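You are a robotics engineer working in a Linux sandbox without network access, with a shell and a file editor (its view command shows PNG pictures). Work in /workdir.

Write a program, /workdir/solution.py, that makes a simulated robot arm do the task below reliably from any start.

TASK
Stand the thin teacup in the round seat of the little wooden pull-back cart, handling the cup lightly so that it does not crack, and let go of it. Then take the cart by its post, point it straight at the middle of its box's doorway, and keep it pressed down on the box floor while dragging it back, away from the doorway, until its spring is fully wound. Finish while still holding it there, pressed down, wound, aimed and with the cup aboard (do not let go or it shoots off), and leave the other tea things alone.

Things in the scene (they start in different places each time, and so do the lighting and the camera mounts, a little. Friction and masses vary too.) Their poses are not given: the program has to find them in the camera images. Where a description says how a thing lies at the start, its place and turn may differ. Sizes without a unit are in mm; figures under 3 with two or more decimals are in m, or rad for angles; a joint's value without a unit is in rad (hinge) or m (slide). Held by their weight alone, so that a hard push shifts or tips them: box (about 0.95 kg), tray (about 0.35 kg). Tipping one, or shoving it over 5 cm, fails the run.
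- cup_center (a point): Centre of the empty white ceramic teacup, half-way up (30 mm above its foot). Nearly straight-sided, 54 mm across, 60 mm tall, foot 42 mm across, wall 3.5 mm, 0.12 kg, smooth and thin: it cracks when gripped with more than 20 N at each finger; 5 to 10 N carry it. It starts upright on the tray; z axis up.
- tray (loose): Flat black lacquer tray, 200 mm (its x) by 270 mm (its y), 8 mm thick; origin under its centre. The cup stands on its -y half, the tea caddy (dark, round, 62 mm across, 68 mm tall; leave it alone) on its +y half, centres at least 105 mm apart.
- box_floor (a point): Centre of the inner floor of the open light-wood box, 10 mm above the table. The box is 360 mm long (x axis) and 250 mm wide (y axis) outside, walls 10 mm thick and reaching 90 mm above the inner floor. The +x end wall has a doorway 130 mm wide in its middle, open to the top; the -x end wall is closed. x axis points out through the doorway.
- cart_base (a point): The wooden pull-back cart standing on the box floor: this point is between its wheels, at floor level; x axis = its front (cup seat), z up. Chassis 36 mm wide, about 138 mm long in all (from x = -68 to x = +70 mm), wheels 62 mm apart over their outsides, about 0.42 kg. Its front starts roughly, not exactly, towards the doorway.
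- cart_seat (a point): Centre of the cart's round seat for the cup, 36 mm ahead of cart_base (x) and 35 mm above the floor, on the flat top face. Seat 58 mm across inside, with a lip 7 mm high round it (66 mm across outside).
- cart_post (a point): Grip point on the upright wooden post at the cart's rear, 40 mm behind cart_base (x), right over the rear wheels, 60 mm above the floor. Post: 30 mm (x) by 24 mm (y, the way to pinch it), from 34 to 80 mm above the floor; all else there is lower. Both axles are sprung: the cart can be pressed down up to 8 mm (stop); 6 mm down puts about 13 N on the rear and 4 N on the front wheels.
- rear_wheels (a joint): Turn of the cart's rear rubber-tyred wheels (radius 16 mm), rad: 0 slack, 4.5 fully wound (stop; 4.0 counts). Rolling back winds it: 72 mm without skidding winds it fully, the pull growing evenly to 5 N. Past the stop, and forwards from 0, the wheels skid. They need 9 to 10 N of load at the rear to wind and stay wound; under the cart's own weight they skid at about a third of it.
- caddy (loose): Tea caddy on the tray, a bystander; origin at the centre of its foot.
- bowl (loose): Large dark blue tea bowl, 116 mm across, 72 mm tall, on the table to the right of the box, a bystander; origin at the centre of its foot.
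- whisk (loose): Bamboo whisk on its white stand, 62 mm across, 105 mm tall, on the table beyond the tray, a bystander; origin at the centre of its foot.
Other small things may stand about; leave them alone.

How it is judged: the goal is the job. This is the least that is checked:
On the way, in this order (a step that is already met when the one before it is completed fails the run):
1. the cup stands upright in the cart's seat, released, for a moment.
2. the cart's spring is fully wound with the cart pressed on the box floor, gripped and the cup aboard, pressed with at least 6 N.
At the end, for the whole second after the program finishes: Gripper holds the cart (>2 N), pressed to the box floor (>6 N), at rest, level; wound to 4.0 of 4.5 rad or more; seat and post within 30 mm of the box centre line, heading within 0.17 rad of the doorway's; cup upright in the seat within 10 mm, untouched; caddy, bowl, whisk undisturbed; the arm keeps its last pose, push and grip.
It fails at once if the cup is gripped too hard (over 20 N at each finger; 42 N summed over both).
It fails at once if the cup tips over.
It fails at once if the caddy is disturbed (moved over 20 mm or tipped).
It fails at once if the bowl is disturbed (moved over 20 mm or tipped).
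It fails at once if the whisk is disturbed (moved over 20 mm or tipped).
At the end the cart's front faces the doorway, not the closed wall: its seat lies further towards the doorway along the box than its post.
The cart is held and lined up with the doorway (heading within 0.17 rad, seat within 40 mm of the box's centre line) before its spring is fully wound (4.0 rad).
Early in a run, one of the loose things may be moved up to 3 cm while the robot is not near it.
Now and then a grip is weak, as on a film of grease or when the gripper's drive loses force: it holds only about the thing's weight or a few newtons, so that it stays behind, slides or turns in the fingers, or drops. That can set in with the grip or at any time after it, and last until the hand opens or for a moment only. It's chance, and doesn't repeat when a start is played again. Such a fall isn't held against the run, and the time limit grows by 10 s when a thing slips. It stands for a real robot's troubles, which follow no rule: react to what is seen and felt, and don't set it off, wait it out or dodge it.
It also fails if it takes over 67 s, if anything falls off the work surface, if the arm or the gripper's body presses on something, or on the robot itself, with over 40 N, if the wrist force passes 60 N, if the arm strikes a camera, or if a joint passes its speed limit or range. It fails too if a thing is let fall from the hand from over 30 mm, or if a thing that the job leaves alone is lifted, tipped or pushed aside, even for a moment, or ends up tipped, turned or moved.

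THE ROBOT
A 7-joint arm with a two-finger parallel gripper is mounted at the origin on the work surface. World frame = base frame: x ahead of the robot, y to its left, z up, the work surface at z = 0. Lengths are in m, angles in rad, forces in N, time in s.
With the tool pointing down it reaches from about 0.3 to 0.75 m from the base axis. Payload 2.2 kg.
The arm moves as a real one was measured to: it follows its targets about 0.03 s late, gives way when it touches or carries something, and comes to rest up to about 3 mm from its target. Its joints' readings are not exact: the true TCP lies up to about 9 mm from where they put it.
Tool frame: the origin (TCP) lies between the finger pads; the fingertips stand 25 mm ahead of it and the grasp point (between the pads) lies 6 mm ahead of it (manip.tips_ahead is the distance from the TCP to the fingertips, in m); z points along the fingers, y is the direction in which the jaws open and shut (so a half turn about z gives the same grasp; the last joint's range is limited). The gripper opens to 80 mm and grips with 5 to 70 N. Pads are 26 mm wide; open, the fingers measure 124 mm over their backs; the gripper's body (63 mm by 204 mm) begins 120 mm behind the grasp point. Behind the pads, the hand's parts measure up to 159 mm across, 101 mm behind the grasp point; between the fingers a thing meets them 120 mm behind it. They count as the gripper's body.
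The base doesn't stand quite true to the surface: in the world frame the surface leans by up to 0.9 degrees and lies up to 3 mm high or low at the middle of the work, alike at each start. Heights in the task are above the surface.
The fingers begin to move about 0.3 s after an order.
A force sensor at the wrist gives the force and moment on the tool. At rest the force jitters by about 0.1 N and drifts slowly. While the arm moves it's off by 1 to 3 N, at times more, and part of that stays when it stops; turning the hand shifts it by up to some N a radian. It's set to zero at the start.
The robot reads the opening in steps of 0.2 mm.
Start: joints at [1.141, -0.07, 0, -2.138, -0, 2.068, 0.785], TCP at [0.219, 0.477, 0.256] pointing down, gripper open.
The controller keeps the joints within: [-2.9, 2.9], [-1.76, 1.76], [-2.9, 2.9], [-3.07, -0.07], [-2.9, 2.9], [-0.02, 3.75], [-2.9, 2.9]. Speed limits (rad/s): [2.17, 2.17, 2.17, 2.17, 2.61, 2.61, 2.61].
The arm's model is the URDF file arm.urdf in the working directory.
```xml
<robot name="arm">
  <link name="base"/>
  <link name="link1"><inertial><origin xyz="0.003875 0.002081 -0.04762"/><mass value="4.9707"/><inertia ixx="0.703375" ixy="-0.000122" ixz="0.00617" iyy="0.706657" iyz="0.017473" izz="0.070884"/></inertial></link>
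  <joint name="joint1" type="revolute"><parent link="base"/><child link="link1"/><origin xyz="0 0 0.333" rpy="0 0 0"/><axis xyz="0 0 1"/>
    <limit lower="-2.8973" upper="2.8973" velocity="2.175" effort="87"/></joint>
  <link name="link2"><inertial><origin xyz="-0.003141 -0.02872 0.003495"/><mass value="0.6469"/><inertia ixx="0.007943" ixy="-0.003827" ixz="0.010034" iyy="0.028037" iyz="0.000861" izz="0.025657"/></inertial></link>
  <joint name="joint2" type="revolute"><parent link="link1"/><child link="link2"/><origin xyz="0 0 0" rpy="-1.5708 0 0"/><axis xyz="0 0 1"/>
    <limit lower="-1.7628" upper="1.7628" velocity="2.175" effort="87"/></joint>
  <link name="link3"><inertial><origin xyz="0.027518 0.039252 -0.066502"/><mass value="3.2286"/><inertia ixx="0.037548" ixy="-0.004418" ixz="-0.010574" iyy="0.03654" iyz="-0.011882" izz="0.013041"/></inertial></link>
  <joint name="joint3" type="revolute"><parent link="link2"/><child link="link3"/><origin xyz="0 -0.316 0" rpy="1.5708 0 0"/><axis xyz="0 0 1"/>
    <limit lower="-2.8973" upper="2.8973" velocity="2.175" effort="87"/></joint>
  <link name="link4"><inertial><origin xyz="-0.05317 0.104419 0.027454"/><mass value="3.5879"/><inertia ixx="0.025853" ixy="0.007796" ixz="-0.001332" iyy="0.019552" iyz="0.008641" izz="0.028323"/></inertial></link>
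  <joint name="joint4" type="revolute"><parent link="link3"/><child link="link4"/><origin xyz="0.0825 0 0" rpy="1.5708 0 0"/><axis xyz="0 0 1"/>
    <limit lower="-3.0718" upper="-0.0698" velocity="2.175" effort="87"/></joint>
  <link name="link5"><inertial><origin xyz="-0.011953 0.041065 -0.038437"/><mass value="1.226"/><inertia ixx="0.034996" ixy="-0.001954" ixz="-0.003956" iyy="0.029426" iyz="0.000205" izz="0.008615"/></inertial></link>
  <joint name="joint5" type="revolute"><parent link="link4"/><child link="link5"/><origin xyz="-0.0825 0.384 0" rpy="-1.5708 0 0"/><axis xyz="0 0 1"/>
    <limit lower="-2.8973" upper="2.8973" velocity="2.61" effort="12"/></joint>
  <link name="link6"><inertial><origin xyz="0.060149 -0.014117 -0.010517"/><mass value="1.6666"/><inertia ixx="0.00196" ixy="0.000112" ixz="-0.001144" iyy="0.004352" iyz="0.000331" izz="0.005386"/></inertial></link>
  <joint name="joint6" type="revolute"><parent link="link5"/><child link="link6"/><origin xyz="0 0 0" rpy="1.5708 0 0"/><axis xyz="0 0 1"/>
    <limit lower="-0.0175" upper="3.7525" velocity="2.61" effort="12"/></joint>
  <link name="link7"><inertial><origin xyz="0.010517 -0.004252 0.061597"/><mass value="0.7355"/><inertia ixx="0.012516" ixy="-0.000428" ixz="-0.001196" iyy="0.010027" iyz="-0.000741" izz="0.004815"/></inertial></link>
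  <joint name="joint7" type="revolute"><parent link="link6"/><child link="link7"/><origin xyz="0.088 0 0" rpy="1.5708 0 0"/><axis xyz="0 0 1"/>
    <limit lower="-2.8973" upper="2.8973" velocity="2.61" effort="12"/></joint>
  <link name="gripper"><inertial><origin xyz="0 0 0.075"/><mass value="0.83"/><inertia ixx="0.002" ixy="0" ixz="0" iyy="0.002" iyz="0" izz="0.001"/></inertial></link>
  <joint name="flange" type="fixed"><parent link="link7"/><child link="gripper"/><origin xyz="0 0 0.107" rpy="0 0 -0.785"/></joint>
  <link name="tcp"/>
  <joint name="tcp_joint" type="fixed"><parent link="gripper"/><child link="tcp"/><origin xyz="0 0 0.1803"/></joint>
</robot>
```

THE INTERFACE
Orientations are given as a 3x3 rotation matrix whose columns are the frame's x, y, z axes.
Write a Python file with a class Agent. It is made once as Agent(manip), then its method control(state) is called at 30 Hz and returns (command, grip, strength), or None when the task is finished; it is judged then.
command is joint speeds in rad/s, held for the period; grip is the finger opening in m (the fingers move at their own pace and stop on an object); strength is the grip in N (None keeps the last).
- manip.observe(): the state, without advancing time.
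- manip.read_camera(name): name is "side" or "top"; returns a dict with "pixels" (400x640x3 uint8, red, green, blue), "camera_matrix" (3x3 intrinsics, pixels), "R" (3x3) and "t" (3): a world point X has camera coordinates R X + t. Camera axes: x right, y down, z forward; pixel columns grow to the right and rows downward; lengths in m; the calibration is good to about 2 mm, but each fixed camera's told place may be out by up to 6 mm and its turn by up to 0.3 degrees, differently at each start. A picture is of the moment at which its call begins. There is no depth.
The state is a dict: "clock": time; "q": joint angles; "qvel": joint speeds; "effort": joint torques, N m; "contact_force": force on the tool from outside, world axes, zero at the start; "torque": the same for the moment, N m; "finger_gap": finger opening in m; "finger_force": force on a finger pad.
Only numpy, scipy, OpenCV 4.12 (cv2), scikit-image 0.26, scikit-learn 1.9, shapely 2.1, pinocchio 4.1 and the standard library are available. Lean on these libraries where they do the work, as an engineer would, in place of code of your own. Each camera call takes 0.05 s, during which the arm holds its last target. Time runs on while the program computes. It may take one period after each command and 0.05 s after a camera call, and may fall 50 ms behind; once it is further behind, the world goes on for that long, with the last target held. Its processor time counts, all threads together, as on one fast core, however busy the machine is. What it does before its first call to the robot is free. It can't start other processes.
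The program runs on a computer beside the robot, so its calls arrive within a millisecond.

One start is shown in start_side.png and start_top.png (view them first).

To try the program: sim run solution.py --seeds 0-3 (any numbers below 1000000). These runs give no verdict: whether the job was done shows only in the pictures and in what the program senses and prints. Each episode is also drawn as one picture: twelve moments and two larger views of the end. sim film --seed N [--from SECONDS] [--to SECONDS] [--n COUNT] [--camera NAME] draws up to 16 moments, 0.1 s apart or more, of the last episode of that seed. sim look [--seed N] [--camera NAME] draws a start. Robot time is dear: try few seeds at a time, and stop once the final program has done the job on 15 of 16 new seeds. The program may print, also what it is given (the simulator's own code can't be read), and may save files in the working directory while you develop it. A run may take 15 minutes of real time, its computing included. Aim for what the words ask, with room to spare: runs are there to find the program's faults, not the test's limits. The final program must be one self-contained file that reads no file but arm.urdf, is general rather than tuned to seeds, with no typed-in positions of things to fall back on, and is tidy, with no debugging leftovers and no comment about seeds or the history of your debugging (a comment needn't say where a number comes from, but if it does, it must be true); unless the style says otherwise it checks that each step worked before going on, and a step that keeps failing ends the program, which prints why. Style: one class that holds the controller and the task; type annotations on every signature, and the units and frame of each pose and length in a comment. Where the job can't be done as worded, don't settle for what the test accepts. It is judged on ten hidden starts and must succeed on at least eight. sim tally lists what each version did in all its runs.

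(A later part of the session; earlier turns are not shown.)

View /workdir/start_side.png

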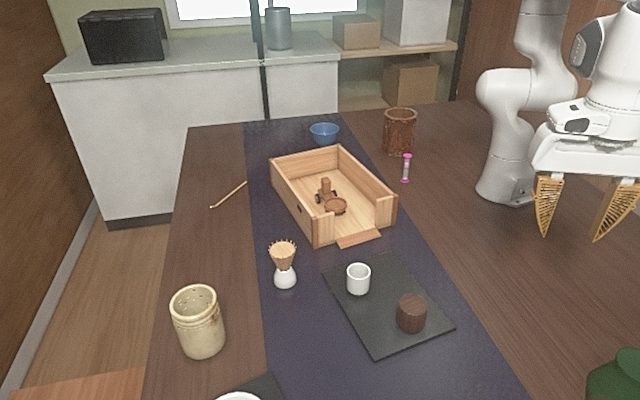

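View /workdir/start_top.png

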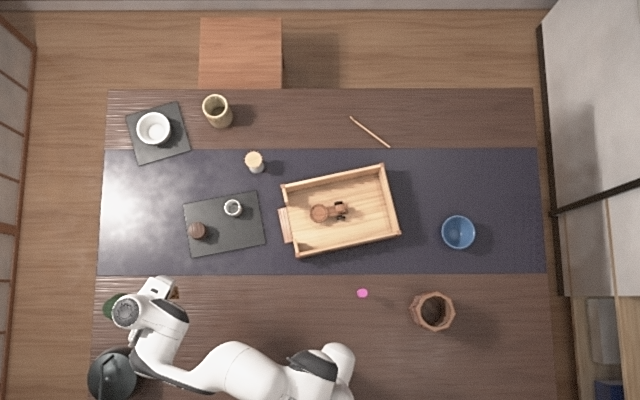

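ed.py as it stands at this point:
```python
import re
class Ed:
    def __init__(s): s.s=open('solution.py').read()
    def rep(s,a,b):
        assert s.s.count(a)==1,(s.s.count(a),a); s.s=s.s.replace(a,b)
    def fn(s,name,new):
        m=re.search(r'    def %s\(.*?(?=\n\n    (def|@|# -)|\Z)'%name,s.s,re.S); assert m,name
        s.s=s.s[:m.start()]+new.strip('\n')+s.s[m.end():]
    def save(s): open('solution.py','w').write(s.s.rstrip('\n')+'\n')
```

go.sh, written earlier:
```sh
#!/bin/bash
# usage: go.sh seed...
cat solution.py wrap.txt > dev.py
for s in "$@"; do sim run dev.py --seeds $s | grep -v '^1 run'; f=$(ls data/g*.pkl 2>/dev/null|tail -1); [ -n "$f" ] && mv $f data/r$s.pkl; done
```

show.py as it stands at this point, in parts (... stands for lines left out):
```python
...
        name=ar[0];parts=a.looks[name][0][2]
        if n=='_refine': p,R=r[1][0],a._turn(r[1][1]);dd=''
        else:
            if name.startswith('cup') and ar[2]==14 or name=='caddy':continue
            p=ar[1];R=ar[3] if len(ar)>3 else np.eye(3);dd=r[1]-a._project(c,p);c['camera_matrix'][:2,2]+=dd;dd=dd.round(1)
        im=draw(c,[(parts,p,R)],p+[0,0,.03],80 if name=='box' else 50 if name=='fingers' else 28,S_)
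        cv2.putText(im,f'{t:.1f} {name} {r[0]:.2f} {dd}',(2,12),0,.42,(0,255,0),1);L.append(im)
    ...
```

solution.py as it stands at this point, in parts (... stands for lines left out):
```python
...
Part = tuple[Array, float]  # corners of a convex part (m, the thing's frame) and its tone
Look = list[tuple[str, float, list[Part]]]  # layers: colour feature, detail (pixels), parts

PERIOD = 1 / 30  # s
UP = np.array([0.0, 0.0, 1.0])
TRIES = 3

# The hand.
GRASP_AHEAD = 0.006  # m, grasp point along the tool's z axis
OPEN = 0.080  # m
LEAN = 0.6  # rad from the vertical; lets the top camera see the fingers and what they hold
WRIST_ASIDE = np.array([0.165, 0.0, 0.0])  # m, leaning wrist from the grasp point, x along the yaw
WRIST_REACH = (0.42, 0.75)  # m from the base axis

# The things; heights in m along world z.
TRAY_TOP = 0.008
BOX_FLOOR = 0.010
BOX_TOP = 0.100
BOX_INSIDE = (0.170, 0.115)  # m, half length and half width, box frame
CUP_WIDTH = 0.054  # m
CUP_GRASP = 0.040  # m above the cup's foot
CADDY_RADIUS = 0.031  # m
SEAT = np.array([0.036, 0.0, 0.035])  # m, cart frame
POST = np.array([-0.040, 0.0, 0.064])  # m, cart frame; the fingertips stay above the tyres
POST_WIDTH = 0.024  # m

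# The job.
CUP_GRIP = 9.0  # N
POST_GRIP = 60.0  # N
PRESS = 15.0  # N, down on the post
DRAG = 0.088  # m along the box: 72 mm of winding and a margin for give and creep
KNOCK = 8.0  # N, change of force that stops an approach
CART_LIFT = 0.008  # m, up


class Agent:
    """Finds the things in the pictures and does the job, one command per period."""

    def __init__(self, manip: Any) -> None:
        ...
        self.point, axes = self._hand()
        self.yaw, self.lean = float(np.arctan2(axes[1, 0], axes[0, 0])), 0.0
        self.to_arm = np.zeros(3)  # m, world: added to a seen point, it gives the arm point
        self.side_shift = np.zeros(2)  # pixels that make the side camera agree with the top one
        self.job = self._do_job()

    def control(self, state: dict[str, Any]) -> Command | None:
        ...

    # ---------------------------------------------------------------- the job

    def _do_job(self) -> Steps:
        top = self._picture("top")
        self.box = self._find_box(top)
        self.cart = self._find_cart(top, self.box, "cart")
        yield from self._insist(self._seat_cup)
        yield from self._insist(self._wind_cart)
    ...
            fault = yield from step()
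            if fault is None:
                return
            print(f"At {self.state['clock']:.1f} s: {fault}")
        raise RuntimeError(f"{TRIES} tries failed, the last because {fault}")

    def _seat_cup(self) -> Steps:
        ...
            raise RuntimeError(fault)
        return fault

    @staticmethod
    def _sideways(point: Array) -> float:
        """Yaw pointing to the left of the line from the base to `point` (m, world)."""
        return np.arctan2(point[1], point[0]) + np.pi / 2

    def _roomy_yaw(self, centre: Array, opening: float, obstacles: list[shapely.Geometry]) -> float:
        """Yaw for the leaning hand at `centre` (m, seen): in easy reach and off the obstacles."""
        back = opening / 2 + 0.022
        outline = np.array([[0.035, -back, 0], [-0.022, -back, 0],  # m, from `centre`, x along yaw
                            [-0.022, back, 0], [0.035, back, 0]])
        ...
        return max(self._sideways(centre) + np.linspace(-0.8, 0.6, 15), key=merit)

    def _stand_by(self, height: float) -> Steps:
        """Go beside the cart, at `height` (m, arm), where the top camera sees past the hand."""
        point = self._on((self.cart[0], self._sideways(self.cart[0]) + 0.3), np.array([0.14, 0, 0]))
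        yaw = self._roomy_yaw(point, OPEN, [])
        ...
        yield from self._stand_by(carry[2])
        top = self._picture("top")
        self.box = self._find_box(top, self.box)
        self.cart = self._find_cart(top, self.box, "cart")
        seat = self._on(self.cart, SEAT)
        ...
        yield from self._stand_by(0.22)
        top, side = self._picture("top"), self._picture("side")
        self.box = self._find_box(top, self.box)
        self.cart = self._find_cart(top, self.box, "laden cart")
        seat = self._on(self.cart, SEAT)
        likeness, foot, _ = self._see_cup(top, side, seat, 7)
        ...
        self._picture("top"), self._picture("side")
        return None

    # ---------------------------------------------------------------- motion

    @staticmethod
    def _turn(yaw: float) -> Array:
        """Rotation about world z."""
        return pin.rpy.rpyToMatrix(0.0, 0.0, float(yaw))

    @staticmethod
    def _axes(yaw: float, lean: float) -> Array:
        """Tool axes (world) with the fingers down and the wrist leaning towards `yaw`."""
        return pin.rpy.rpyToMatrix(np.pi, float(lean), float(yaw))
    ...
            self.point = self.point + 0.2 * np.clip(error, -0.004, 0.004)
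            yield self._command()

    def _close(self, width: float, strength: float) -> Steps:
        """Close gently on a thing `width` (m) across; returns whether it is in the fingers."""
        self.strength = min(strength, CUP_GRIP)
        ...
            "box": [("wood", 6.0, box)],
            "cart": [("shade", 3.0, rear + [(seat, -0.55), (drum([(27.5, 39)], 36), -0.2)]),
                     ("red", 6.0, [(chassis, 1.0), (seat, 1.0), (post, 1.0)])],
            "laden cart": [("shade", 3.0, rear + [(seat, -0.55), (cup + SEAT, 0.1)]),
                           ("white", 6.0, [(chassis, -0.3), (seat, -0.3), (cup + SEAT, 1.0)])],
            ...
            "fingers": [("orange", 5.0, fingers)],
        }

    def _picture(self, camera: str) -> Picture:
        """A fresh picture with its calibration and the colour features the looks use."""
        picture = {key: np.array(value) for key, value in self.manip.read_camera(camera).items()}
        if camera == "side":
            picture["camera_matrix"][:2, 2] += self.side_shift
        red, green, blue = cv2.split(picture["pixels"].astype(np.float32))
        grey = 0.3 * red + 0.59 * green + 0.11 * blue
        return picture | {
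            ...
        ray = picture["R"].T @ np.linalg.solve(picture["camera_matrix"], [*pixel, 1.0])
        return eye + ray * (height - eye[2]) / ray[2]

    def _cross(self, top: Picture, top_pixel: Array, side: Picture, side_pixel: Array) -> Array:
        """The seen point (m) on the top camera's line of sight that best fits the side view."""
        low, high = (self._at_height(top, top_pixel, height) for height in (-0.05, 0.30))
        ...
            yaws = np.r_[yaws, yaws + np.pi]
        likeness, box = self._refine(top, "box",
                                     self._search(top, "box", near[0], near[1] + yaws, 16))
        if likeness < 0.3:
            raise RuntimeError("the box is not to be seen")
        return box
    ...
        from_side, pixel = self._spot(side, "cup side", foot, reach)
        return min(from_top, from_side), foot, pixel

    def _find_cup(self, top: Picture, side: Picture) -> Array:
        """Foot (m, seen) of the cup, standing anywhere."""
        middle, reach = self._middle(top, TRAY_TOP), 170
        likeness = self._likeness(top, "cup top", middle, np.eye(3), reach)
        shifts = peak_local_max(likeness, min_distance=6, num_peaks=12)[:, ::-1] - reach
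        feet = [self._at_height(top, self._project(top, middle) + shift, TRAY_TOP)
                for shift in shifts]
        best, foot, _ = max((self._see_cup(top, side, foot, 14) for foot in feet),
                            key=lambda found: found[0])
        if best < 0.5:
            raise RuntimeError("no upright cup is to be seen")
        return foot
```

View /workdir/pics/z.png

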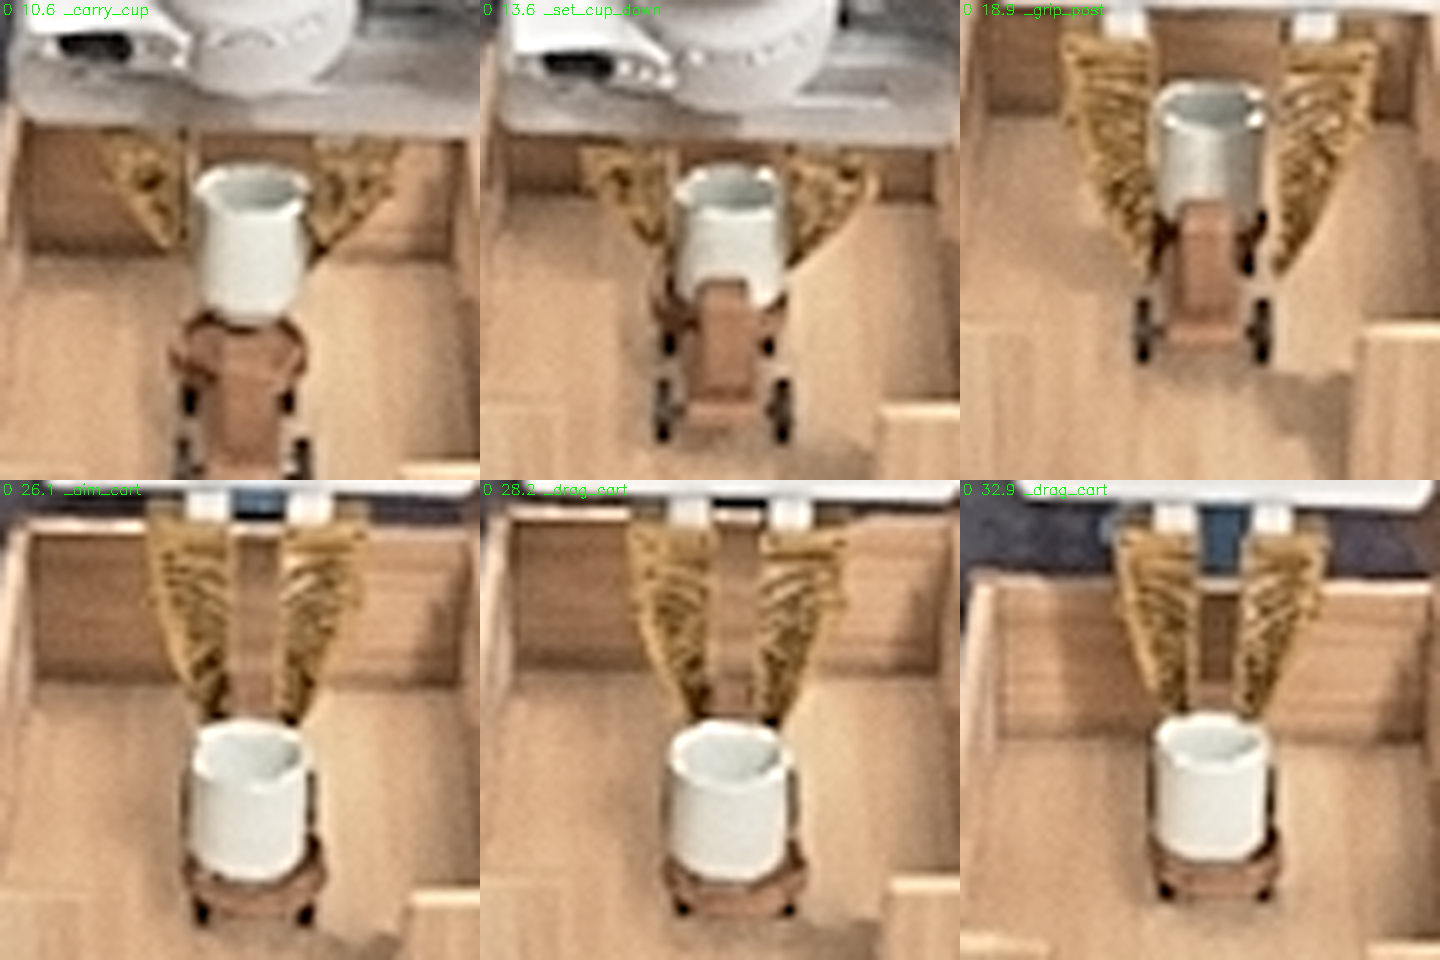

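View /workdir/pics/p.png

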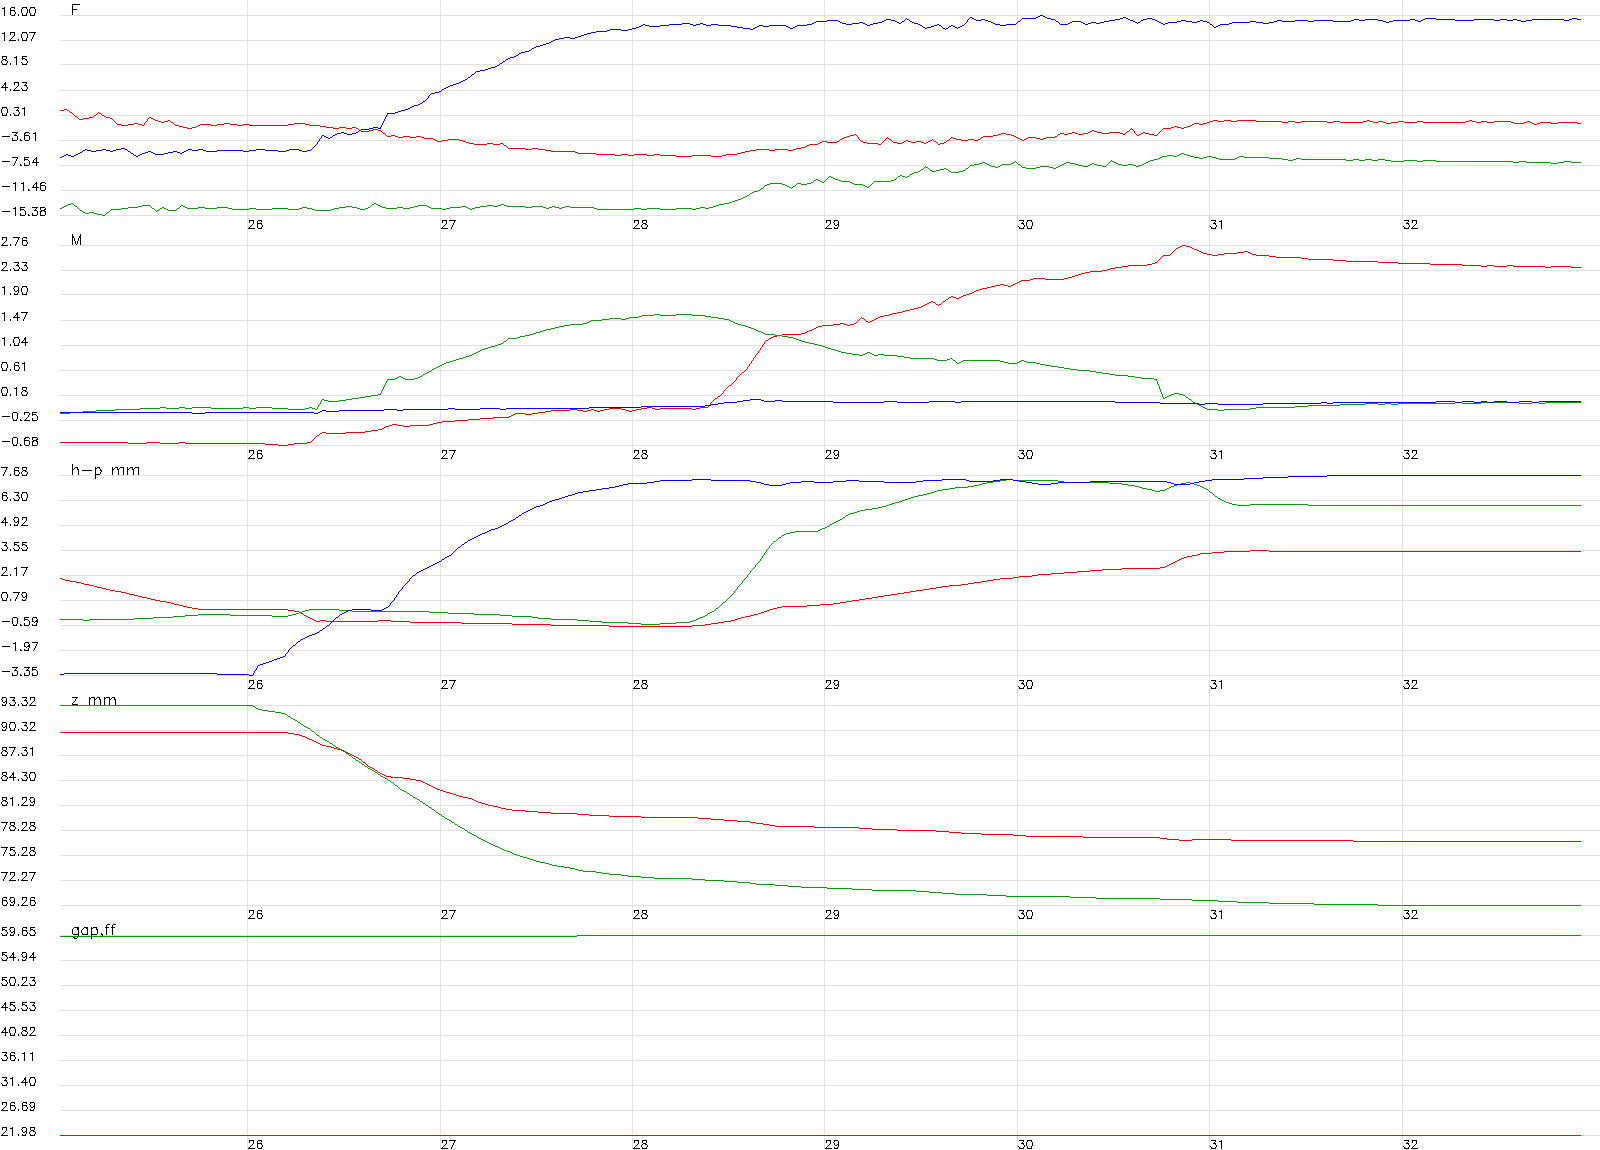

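```bash
cd /workdir; cat > job.txt <<'E'

    def _do_job(self) -> Steps:
        top, side = self._picture("top"), self._picture("side")
        self.box = self._find_box(top)
        self.cart = self._find_cart(top, self.box, "cart")
        _, pixel = self._spot(side, "box", self.box[0], 12, self._turn(self.box[1]))
        self.side_shift = pixel - self._project(side, self.box[0])
        yield from self._insist(self._seat_cup)
        yield from self._insist(self._wind_cart)
        print(f"Done at {self.state['clock']:.1f} s: holding the cart wound, aimed and laden")

    def _insist(self, step: Callable[[], Steps]) -> Steps:
        """Repeat a step until it works. Each step returns what went wrong, or None."""
        for _ in range(TRIES):
            fault = yield from step()
            if fault is None:
                return
            print(f"At {self.state['clock']:.1f} s: {fault}")
        raise RuntimeError(f"{TRIES} tries failed, the last because {fault}")

    def _seat_cup(self) -> Steps:
        """Stand the cup in the seat; ends with the hand empty and clear of everything."""
        if fault := (yield from self._pick_cup()):
            yield from self._let_go(OPEN)
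            return fault
        fault = (yield from self._carry_cup()) or (yield from self._set_cup_down())
        yield from self._let_go(CUP_CLEAR)
        unseated = yield from self._inspect_cart()
        return unseated and (fault or unseated)

    def _wind_cart(self) -> Steps:
        """Take the cart, aim it and wind it; after a fault, leave it slack and look again."""
        fault = ((yield from self._grip_post()) or (yield from self._aim_cart())
                 or (yield from self._drag_cart()))
        if fault:
            yield from self._let_go(POST_CLEAR)
            if (yield from self._inspect_cart()):
                yield from self._insist(self._seat_cup)
        return fault

    def _let_go(self, opening: float) -> Steps:
        """Open the fingers to `opening` (m) and rise above the box's walls."""
        self.opening = opening
        yield from self._wait(0.6)
        yield from self._move(np.r_[self.point[:2], max(self.point[2], SAFE_HEIGHT)], 0.15)
        self.opening = OPEN

    def _stand_by(self, height: float) -> Steps:
        """Go beside the cart, at `height` (m, arm), where the top camera sees past the hand."""
        point = self._on((self.cart[0], self._sideways(self.cart[0]) + 0.3), np.array([0.14, 0, 0]))
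        yaw = self._roomy_yaw(point, OPEN, [])
        yield from self._move(np.r_[point[:2], height], 0.3, yaw, LEAN)

    def _inspect_cart(self) -> Steps:
        """Locate the box and the cart afresh, and check that the cup stands in the seat."""
        yield from self._stand_by(0.26)
        top = self._picture("top")
        self.box = self._find_box(top, self.box)
        self.cart = self._find_cart(top, self.box, "laden cart", "cart")
        seat = self._on(self.cart, SEAT)
        foot = self._cup_from_top(top, seat)
        if foot is None or np.linalg.norm(foot - seat) > 0.007:
            return "the cup does not stand in the seat"
        return None

    # ---------------------------------------------------------------- the cup

    def _pick_cup(self) -> Steps:
        """Show the fingers to both cameras beside the cup, then grip the cup and lift it."""
        top = self._picture("top")
        foot = self._find_cup(top, self._picture("side"))
        caddy = self._at_height(top, self._spot(top, "caddy", foot, 45)[1], foot[2])
        yield from self._move(np.r_[foot[:2], SAFE_HEIGHT] + SHOW_ASIDE, 0.25, np.pi / 2, SHOW_LEAN)
        yield from self._wait(0.2)

        top, side = self._picture("top"), self._picture("side")
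        hand, axes = self._hand()
        likeness, foot, pixel = self._see_cup(top, side, foot)
        side["camera_matrix"][:2, 2] += pixel - self._project(side, foot)
        from_top, top_pixel = self._spot(top, "fingers", hand, 8, axes)
        from_side, side_pixel = self._spot(side, "fingers", hand, 14, axes)
        if min(likeness, from_top, from_side) < LIKELY:
            return "the cup and the fingers are not both to be seen"
        self.to_arm = hand - self._cross(top, top_pixel, side, side_pixel)
        likeness, pixel = self._spot(side, "caddy", caddy, 20)
        if likeness > LIKELY:
            caddy = self._at_height(side, pixel, caddy[2])

        obstacles = [shapely.Point(caddy).buffer(CADDY_RADIUS), *self._walls_and_post()]
        yaw = self._roomy_yaw(foot, OPEN, obstacles)
        grasp = foot + CUP_GRASP * UP + self.to_arm
        above = grasp - 0.09 * self._axes(yaw, LEAN)[:, 2]
        yield from self._move(above, 0.2, yaw, LEAN)
        if (yield from self._move(grasp, 0.08, stop_at=KNOCK)):
            return "the hand met something on its way down to the cup"
        yield from self._settle(grasp)
        if not (yield from self._close(CUP_WIDTH, CUP_GRIP)):
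            return "the fingers did not get hold of the cup"

        grasp, moment = self.point, self.state["torque"]
        yield from self._move(grasp + 0.015 * UP, 0.08)
        self._picture("side")
        if not self._holds(CUP_WIDTH):
            yield from self._move(grasp, 0.08)
            return "the cup slipped as it was lifted"
        return None

    def _carry_cup(self) -> Steps:
        """Take the cup over the box's wall to above the seat, looking at the cart on the way."""
        height = BOX_TOP + 0.025 + CUP_GRASP + self.to_arm[2]  # m, arm
        yield from self._move(np.r_[self.point[:2], height], 0.2)
        yield from self._stand_by(height)
        if not self._between_fingers(CUP_WIDTH):
            return "the cup slipped out of the fingers"
        top = self._picture("top")
        self.box = self._find_box(top, self.box)
        self.cart = self._find_cart(top, self.box, "cart")
        seat = self._on(self.cart, SEAT)
        yaw = self._roomy_yaw(seat, CUP_CLEAR, self._walls_and_post())
        yield from self._move(np.r_[(seat + self.to_arm)[:2], height], 0.2, yaw)
        return None

    def _set_cup_down(self) -> Steps:
        """Centre the cup over the seat by sight and lower it until the cart takes its weight."""
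        seat = self._on(self.cart, SEAT)
        hover = seat + 0.02 * UP
        for _ in range(2 * TRIES):
            grasp = hover + CUP_GRASP * UP + self.to_arm
            yield from self._move(grasp, 0.12, stop_at=KNOCK)
            yield from self._settle(grasp)
            foot = self._cup_from_top(self._picture("top"), hover)
            if not self._between_fingers(CUP_WIDTH):
                return "the cup slipped out of the fingers"
            if foot is not None:
                self.to_arm[:2] = (self._hand()[0] - foot)[:2]
                yield from self._move(self.point + hover - foot, 0.05)
            if not (yield from self._touch_down(0.045)):
                return "the cup was not felt to touch the seat"
            foot = self._cup_from_top(self._picture("top"), seat)
            if foot is not None and np.linalg.norm(foot - seat) < 0.004:
                self.to_arm = self._hand()[0] - foot - CUP_GRASP * UP
                return None
        return "the cup could not be centred in the seat"

    def _walls_and_post(self) -> list[shapely.Geometry]:
        """Outlines (m, seen) of the inside of the box and of the cart's post."""
        walls = self._on(self.box, self._block((-170, 170), (-115, 115), (0,)))
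        post = self._on(self.cart, self._block((-55, -25), (-12, 12), (0,)))
        return [shapely.MultiPoint(walls).convex_hull.exterior,
                shapely.MultiPoint(post).convex_hull]

    @staticmethod
    def _sideways(point: Array) -> float:
        """Yaw pointing to the left of the line from the base to `point` (m, world)."""
        return np.arctan2(point[1], point[0]) + np.pi / 2

    def _roomy_yaw(self, centre: Array, opening: float, obstacles: list[shapely.Geometry]) -> float:
        """Yaw for the leaning hand at `centre` (m, seen): in easy reach and off the obstacles."""
        back = opening / 2 + 0.022  # m, from the grasp point to a finger's back
        outline = np.array([[0.035, -back, 0], [-0.022, -back, 0],  # m, from `centre`, x along yaw
                            [-0.022, back, 0], [0.035, back, 0]])

        def merit(yaw: float) -> float:
            fingers = shapely.Polygon(self._on((centre, yaw), outline))
            room = shapely.distance(fingers.buffer(-0.015), obstacles) - 0.015  # m, < 0: overlap
            reach = np.linalg.norm(self._on((centre, yaw), WRIST_ASIDE)[:2])
            return (min([0.015, *room]) - abs(reach - np.clip(reach, *WRIST_REACH))
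                    - 0.005 * abs(yaw - self._sideways(centre)))

        return max(self._sideways(centre) + np.linspace(-0.8, 0.6, 15), key=merit)

    # ---------------------------------------------------------------- the cart

    def _plan_turn(self, post: Array) -> tuple[float, float]:
        """Yaw to grip the `post` (m, arm) with, and the turn to the doorway that joint 7 allows."""
        middle = np.arctan2(post[1], post[0]) + np.pi / 4  # yaw with joint 7 centred
        shortest = (self.box[1] - self.cart[1] + np.pi) % (2 * np.pi) - np.pi
        plans = [(abs(turn), abs(yaw - self.yaw), yaw, turn)
                 for yaw in self.cart[1] % np.pi + np.pi * np.arange(-2, 2)
                 for turn in shortest + 2 * np.pi * np.arange(-1, 2)
                 if max(abs(yaw - middle), abs(yaw + turn - middle)) < 2.55]
        return min(plans)[2:]

    def _grip_post(self) -> Steps:
        """Line the upright hand up with the post in the side camera's view, and grip the post."""
        post = self._on(self.cart, POST)
        yaw, self.turn = self._plan_turn(post + self.to_arm)
        yield from self._move(post + self.to_arm + 0.085 * UP, 0.25, yaw, 0.0)
        yield from self._wait(0.15)
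        side, (hand, axes) = self._picture("side", self.side_shift), self._hand()
        expected = hand - self.to_arm
        likeness, pixel = self._spot(side, "fingers", expected, 5, axes)
        if likeness > LIKELY:
            self.to_arm -= self._off_sight(side, pixel, expected)
        self.opening = POST_CLEAR
        if (yield from self._move(post + self.to_arm, 0.08, stop_at=KNOCK)):
            return "the hand met something on its way down to the post"
        yield from self._settle(post + self.to_arm)
        self.no_load = yield from self._wait(0.2)
        if not (yield from self._close(POST_WIDTH, POST_GRIP)):
            return "the fingers did not get hold of the post"
        return None

    def _aim_cart(self) -> Steps:
        """Raise the cart just off the floor and turn it onto the centre line, facing the door."""
        yield from self._move(self.point + CART_LIFT * UP, 0.03)
        weight = self.no_load - (yield from self._wait(0.3))
        if weight[2] < 2.5:
            yield from self._move(self.point - CART_LIFT * UP, 0.03)
            return "the cart stayed behind as it was raised"
        start = self.point - self._turn(self.cart[1]) @ POST
        end = np.r_[(self._on(self.box, DRAG_FROM) + self.to_arm)[:2], start[2]]
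        yaw, heading = self.yaw, self.cart[1]
        for share in self._ease(1.0 + max(abs(self.turn), np.linalg.norm(end - start) / 0.08)):
            base = end + (1 - share) ** 3 * (start - end)  # leaves the walls early in the turn
            self.point = self._on((base, heading + share * self.turn), POST)
            self.yaw = yaw + share * self.turn
            yield self._command()
        self.cart = self._on(self.box, DRAG_FROM), self.box[1]
        self.no_load = (yield from self._wait(0.3)) + weight  # turning shifts the sensor's zero
        if fault := self._check_held_cart():
            yield from self._move(self.point - CART_LIFT * UP, 0.03)
        return fault

    def _drag_cart(self) -> Steps:
        """Wind the cart; after a fault, roll it forward again so that it cannot shoot off."""
        slack = self.point - CART_LIFT * UP
        fault = (yield from self._press_and_pull(slack[2])) or self._check_held_cart()
        if fault and self._between_fingers(POST_WIDTH):
            yield from self._move(slack, 0.08)
        return fault

    def _press_and_pull(self, height: float) -> Steps:
        """Press the cart down from its standing `height` (m, arm) and drag it past the stop."""
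        for _ in range(round(3.0 / PERIOD)):
            yield self._keep_pressing()
            if self._press() > PRESS - 1.5 or self._hand()[0][2] < height - SINK_LIMIT:
                break
        ahead, left, _ = self._turn(self.box[1]).T
        start = self._hand()[0]
        travels, pulls = [], []  # m back along the box, N towards the doorway
        for step in np.r_[np.diff(self._ease(2.8), prepend=0), np.zeros(10)]:
            if (self._press() < PRESS / 2 or self._hand()[0][2] < height - SINK_LIMIT
                    or not self._holds(POST_WIDTH)):
                return "the post slipped in the fingers"
            self.point = self.point - step * DRAG * ahead
            yield self._keep_pressing()
            travels.append((start - self._hand()[0]) @ ahead)
            pulls.append(-self.state["torque"] @ left / WRIST_ABOVE_FLOOR)
        growth = pulls[-1] - np.interp(0.010, travels, pulls)
        if travels[-1] < WINDING or growth < 3.0:
            return f"the spring's pull grew by only {growth:.1f} N over {travels[-1]:.3f} m"
        return None

    def _press(self) -> float:
        """Force (N) with which the hand presses down."""
        return self.state["contact_force"][2] - self.no_load[2]

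    def _keep_pressing(self) -> Command:
        """One period's command with the height adjusted towards the wanted press."""
        sinking = np.clip(0.0015 * (PRESS - self._press()), -0.015, 0.015)  # m/s
        self.point = self.point - sinking * PERIOD * UP
        return self._command()

    def _check_held_cart(self) -> str | None:
        """Check the grip, and that the cup stands straight ahead of it towards the doorway."""
        if not self._holds(POST_WIDTH):
            return "the grip on the post gave way"
        side = self._picture("side", self.side_shift)
        seat = self._on((self._hand()[0] - self.to_arm, self.box[1]), SEAT - POST)
        likeness, pixel = self._spot(side, "cup side", seat, 8)
        if likeness < LIKELY or np.linalg.norm(self._off_sight(side, pixel, seat)) > 0.010:
            return "the cup is not where a level, aimed cart would carry it"
        return None

E
python3 - <<'E'
from ed import Ed
e=Ed()
a=e.s.index('the job\n\n    def _do_job')+8;b=e.s.index('    # ---------------------------------------------------------------- motion')
e.s=e.s[:a]+open('job.txt').read()+e.s[b:]
a=e.s.index('PERIOD = 1');b=e.s.index('\n\nclass Agent')
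e.s=e.s[:a]+'''PERIOD = 1 / 30  # s
UP = np.array([0.0, 0.0, 1.0])  # world
TRIES = 3
LIKELY = 0.4  # least correlation at which a thing counts as seen

# The hand.
GRASP_AHEAD = 0.006  # m, grasp point along the tool's z axis
OPEN, CUP_CLEAR, POST_CLEAR = 0.080, 0.066, 0.056  # m, finger openings
LEAN = 0.6  # rad from the vertical; lets the top camera see the cup in the fingers
SHOW_LEAN = 0.45  # rad from the vertical; lets both cameras see the fingers
SHOW_ASIDE = np.array([-0.10, 0.02, -0.015])  # m, world, from the safe height above the cup
WRIST_ASIDE = np.array([0.165, 0.0, 0.0])  # m, leaning wrist from the grasp point, x along the yaw
WRIST_REACH = (0.42, 0.75)  # m from the base axis
WRIST_ABOVE_FLOOR = 0.25  # m, lever of the wheels' pull about the force sensor
SAFE_HEIGHT = 0.16  # m, arm: the fingertips pass over the box and the tea things

# The things.
TRAY_TOP, BOX_FLOOR, BOX_TOP = 0.008, 0.010, 0.100  # m above the table
CUP_WIDTH, POST_WIDTH, CADDY_RADIUS = 0.054, 0.024, 0.031  # m
CUP_GRASP = 0.040  # m above the cup's foot
SEAT = np.array([0.036, 0.0, 0.035])  # m, cart frame
POST = np.array([-0.040, 0.0, 0.064])  # m, cart frame; the fingertips stay above the tyres
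WINDING = 0.072  # m of rolling back that wind the spring fully

# The job.
CUP_GRIP, POST_GRIP = 9.0, 60.0  # N at each finger
PRESS = 15.0  # N, down on the post
KNOCK = 8.0  # N, change of force that stops an approach
TOUCH = 0.3  # N m, change of moment as the leaning hand sets the cup down
CART_LIFT = 0.008  # m, up
SINK_LIMIT = 0.014  # m, down: more than the axles give, so the fingers are sliding
DRAG_FROM = np.array([0.035, 0.0, BOX_FLOOR])  # m, box frame: the cart before winding
DRAG = WINDING + 0.022  # m back along the box, allowing for the arm's give and the tyres' creep
'''+e.s[b:]
e.rep('''        self.side_shift = np.zeros(2)  # pixels that make the side camera agree with the top one
''','''        self.side_shift = np.zeros(2)  # pixels that make the two cameras agree at the box
        self.box: Pose  # origin on the table under its centre, x out through the doorway
        self.cart: Pose  # origin on the box floor between its wheels, x to its front
        self.turn = 0.0  # rad about world z that will point the cart at the doorway
        self.no_load = np.zeros(3)  # N, world: the force reading with nothing on the hand
''')
e.fn('_holds','''
    def _between_fingers(self, width: float) -> bool:
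        """Whether the fingers are stopped by a thing `width` (m) across."""
        return abs(self.state["finger_gap"] - width) < 0.005

    def _holds(self, width: float) -> bool:
        """Whether a thing `width` (m) across is gripped about as firmly as ordered."""
        return self._between_fingers(width) and self.state["finger_force"] > 0.6 * self.strength
''')
e.rep('''    def _close(self''','''    def _touch_down(self, depth: float) -> Steps:
        """Lower the hand by up to `depth` (m); returns whether what it holds came to stand."""
        yield from self._wait(0.15)
        moment = np.array(self.state["torque"])
        step = 0.02 * PERIOD  # m
        for _ in range(round(depth / step)):
            self.point = self.point - step * UP
            yield self._command()
            if np.linalg.norm(self.state["torque"] - moment) > TOUCH:
                self.point = self.point + step * UP
                yield from self._wait(0.15)
                return True
        return False

    def _close(self''')
e.rep('''camera: str) -> Picture:
        """A fresh picture with its calibration and the colour features the looks use."""''','''camera: str, shift: Array | float = 0.0) -> Picture:
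        """A fresh picture, its calibration moved by `shift` (pixels), and its colour features."""''')
e.rep('''        if camera == "side":
            picture["camera_matrix"][:2, 2] += self.side_shift
''','''        picture["camera_matrix"][:2, 2] += shift
''')
e.rep('''    def _cross(self''','''    @staticmethod
    def _off_sight(picture: Picture, pixel: Array, point: Array) -> Array:
        """The shortest way (m, world) from `point` (m, seen) to a pixel's line of sight."""
        ray = np.linalg.solve(picture["camera_matrix"], [*pixel, 1.0])
        local = picture["R"] @ point + picture["t"]
        return picture["R"].T @ (ray * (ray @ local) / (ray @ ray) - local)

    def _cross(self''')
e.fn('_find_cart','''
    def _find_cart(self, top: Picture, box: Pose, *names: str) -> Pose:
        """Pose of the cart, anywhere in the box, with the likeliest of the looks named."""
        floor, yaws = box[0] + BOX_FLOOR * UP, np.arange(0, 2 * np.pi, 0.15)
        likeness, cart = max((self._refine(top, name, self._search(top, name, floor, yaws, 38))
                              for name in names), key=lambda found: found[0])
        if likeness < LIKELY:
            raise RuntimeError("the cart is not to be seen in the box")
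        return cart

    def _cup_from_top(self, top: Picture, foot: Array) -> Array | None:
        """Foot (m, seen) of an upright cup close to and as high as `foot`, if there is one."""
        likeness, pixel = self._spot(top, "cup top", foot, 7)
        return self._at_height(top, pixel, foot[2]) if likeness > LIKELY else None
''')
e.fn('_see_cup','''
    def _see_cup(self, top: Picture, side: Picture, foot: Array) -> tuple[float, Array, Array]:
        """Likeness, foot (m, seen) and side pixel of an upright cup near and as high as `foot`."""
        from_top, pixel = self._spot(top, "cup top", foot, 13)
        foot = self._at_height(top, pixel, foot[2])
        from_side, pixel = self._spot(side, "cup side", foot, 15)
        return min(from_top, from_side), foot, pixel
''')
e.fn('_find_cup','''
    def _find_cup(self, top: Picture, side: Picture) -> Array:
        """Foot (m, seen) of the cup, standing anywhere at about the tray's height or on the cart."""
        middle, reach = self._middle(top, TRAY_TOP), 170
        likeness = self._likeness(top, "cup top", middle, np.eye(3), reach)
        shifts = peak_local_max(likeness, min_distance=6, num_peaks=12)[:, ::-1] - reach
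        feet = [self._at_height(top, self._project(top, middle) + shift, TRAY_TOP)
                for shift in shifts]
        seat = self._on(self.cart, SEAT)
        feet = [seat if np.linalg.norm((foot - seat)[:2]) < 0.03 else foot for foot in feet]
        best, foot, _ = max((self._see_cup(top, side, foot) for foot in feet),
                            key=lambda found: found[0])
        if best < 0.55:
            raise RuntimeError("no upright cup is to be seen")
        return foot
''')
e.rep('if likeness < 0.3:','if likeness < LIKELY:')
e.save()
w=open('wrap.txt').read()
w=w.replace("if n=='_spot' and a[1] in('box','cart','laden cart'): return r","if getattr(s,'mute',0): return r")
w=w.replace("_let_cart_go _let_cup_go _centre_cup","_let_go")
w+='''def _m(n):
    def f(s,*a,**k):
        s.mute=1
        try: return getattr(_Base,n)(s,*a,**k)
        finally: s.mute=0
    setattr(Agent,n,f)
_m('_search');_m('_find_cup')
'''
open('wrap.txt','w').write(w)
s=open('show.py').read().replace("            if name.startswith('cup') and ar[2]==14 or name=='caddy':continue\n","");open('show.py','w').write(s)
E
cat > multi.py <<'E'
from show import *
L=[]
for s in sys.argv[1:]:
    print('seed',s);l=fits(s,200);L+=l+[np.zeros_like(l[0])]*(-len(l)%10)
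grid(L,10)
E
./go.sh 1 5 11; python3 multi.py 1 5 11
```

View /workdir/pics/z.png

```text
seed 1: ran (32.05 s, 0.62 s of it while the program computed)
  peaks (forces smoothed over 0.04 s; joint_speed as a share of its limit): {'wrist_N': 16.34, 'joint_speed': 0.43}
  printed:
    Done at 30.7 s: holding the cart wound, aimed and laden
seed 1 drawn, picture: /workdir/pics/film_16_1.png
seed 5: ran (43.08 s, 0.88 s of it while the program computed)
  peaks (forces smoothed over 0.04 s; joint_speed as a share of its limit): {'wrist_N': 17.69, 'joint_speed': 0.42}
  printed:
    At 10.2 s: the cup slipped out of the fingers
    Done at 41.7 s: holding the cart wound, aimed and laden
seed 5 drawn, picture: /workdir/pics/film_17_5.png
seed 11: ran (30.97 s, 0.54 s of it while the program computed)
  peaks (forces smoothed over 0.04 s; joint_speed as a share of its limit): {'wrist_N': 17.19, 'joint_speed': 0.5}
  printed:
    Done at 29.6 s: holding the cart wound, aimed and laden
seed 11 drawn, picture: /workdir/pics/film_18_11.png
seed 1
6.3 _pick_cup None [ 10.1 -10.7   8.1]
9.9 _carry_cup None [ 10.1 -10.7   8.1]
13.1 _set_cup_down None [ 10.3 -11.4   2.9]
14.5 _let_go None [ 10.3 -11.4   2.9]
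15.4 _inspect_cart None [ 10.3 -11.4   2.9]
20.2 _grip_post None [  6.1 -16.2  13.3]
25.5 _aim_cart None [  6.1 -16.2  13.3]
30.7 _drag_cart None [  6.1 -16.2  13.3]
seed 5
6.3 _pick_cup None [ 4.2  1.1 12.7]
8.8 _carry_cup the cup slipped out of the fingers [ 4.2  1.1 12.7]
9.7 _let_go None [ 4.2  1.1 12.7]
10.2 _inspect_cart the cup does not stand in the seat [ 4.2  1.1 12.7]
17.5 _pick_cup None [ 4.5  0.6 12.4]
21.3 _carry_cup None [ 4.5  0.6 12.4]
24.6 _set_cup_down None [ 4.8 -3.9  5.2]
26.0 _let_go None [ 4.8 -3.9  5.2]
26.9 _inspect_cart None [ 4.8 -3.9  5.2]
31.7 _grip_post None [-0.5 -7.6 14.2]
36.7 _aim_cart None [-0.5 -7.6 14.2]
41.7 _drag_cart None [-0.5 -7.6 14.2]
seed 11
6.5 _pick_cup None [11.   0.1  4.9]
9.9 _carry_cup None [11.   0.1  4.9]
13.1 _set_cup_down None [10.8  1.   0.4]
14.5 _let_go None [10.8  1.   0.4]
15.7 _inspect_cart None [10.8  1.   0.4]
21.0 _grip_post None [10.8 -2.9  7.8]
24.6 _aim_cart None [10.8 -2.9  7.8]
29.6 _drag_cart None [10.8 -2.9  7.8]
```

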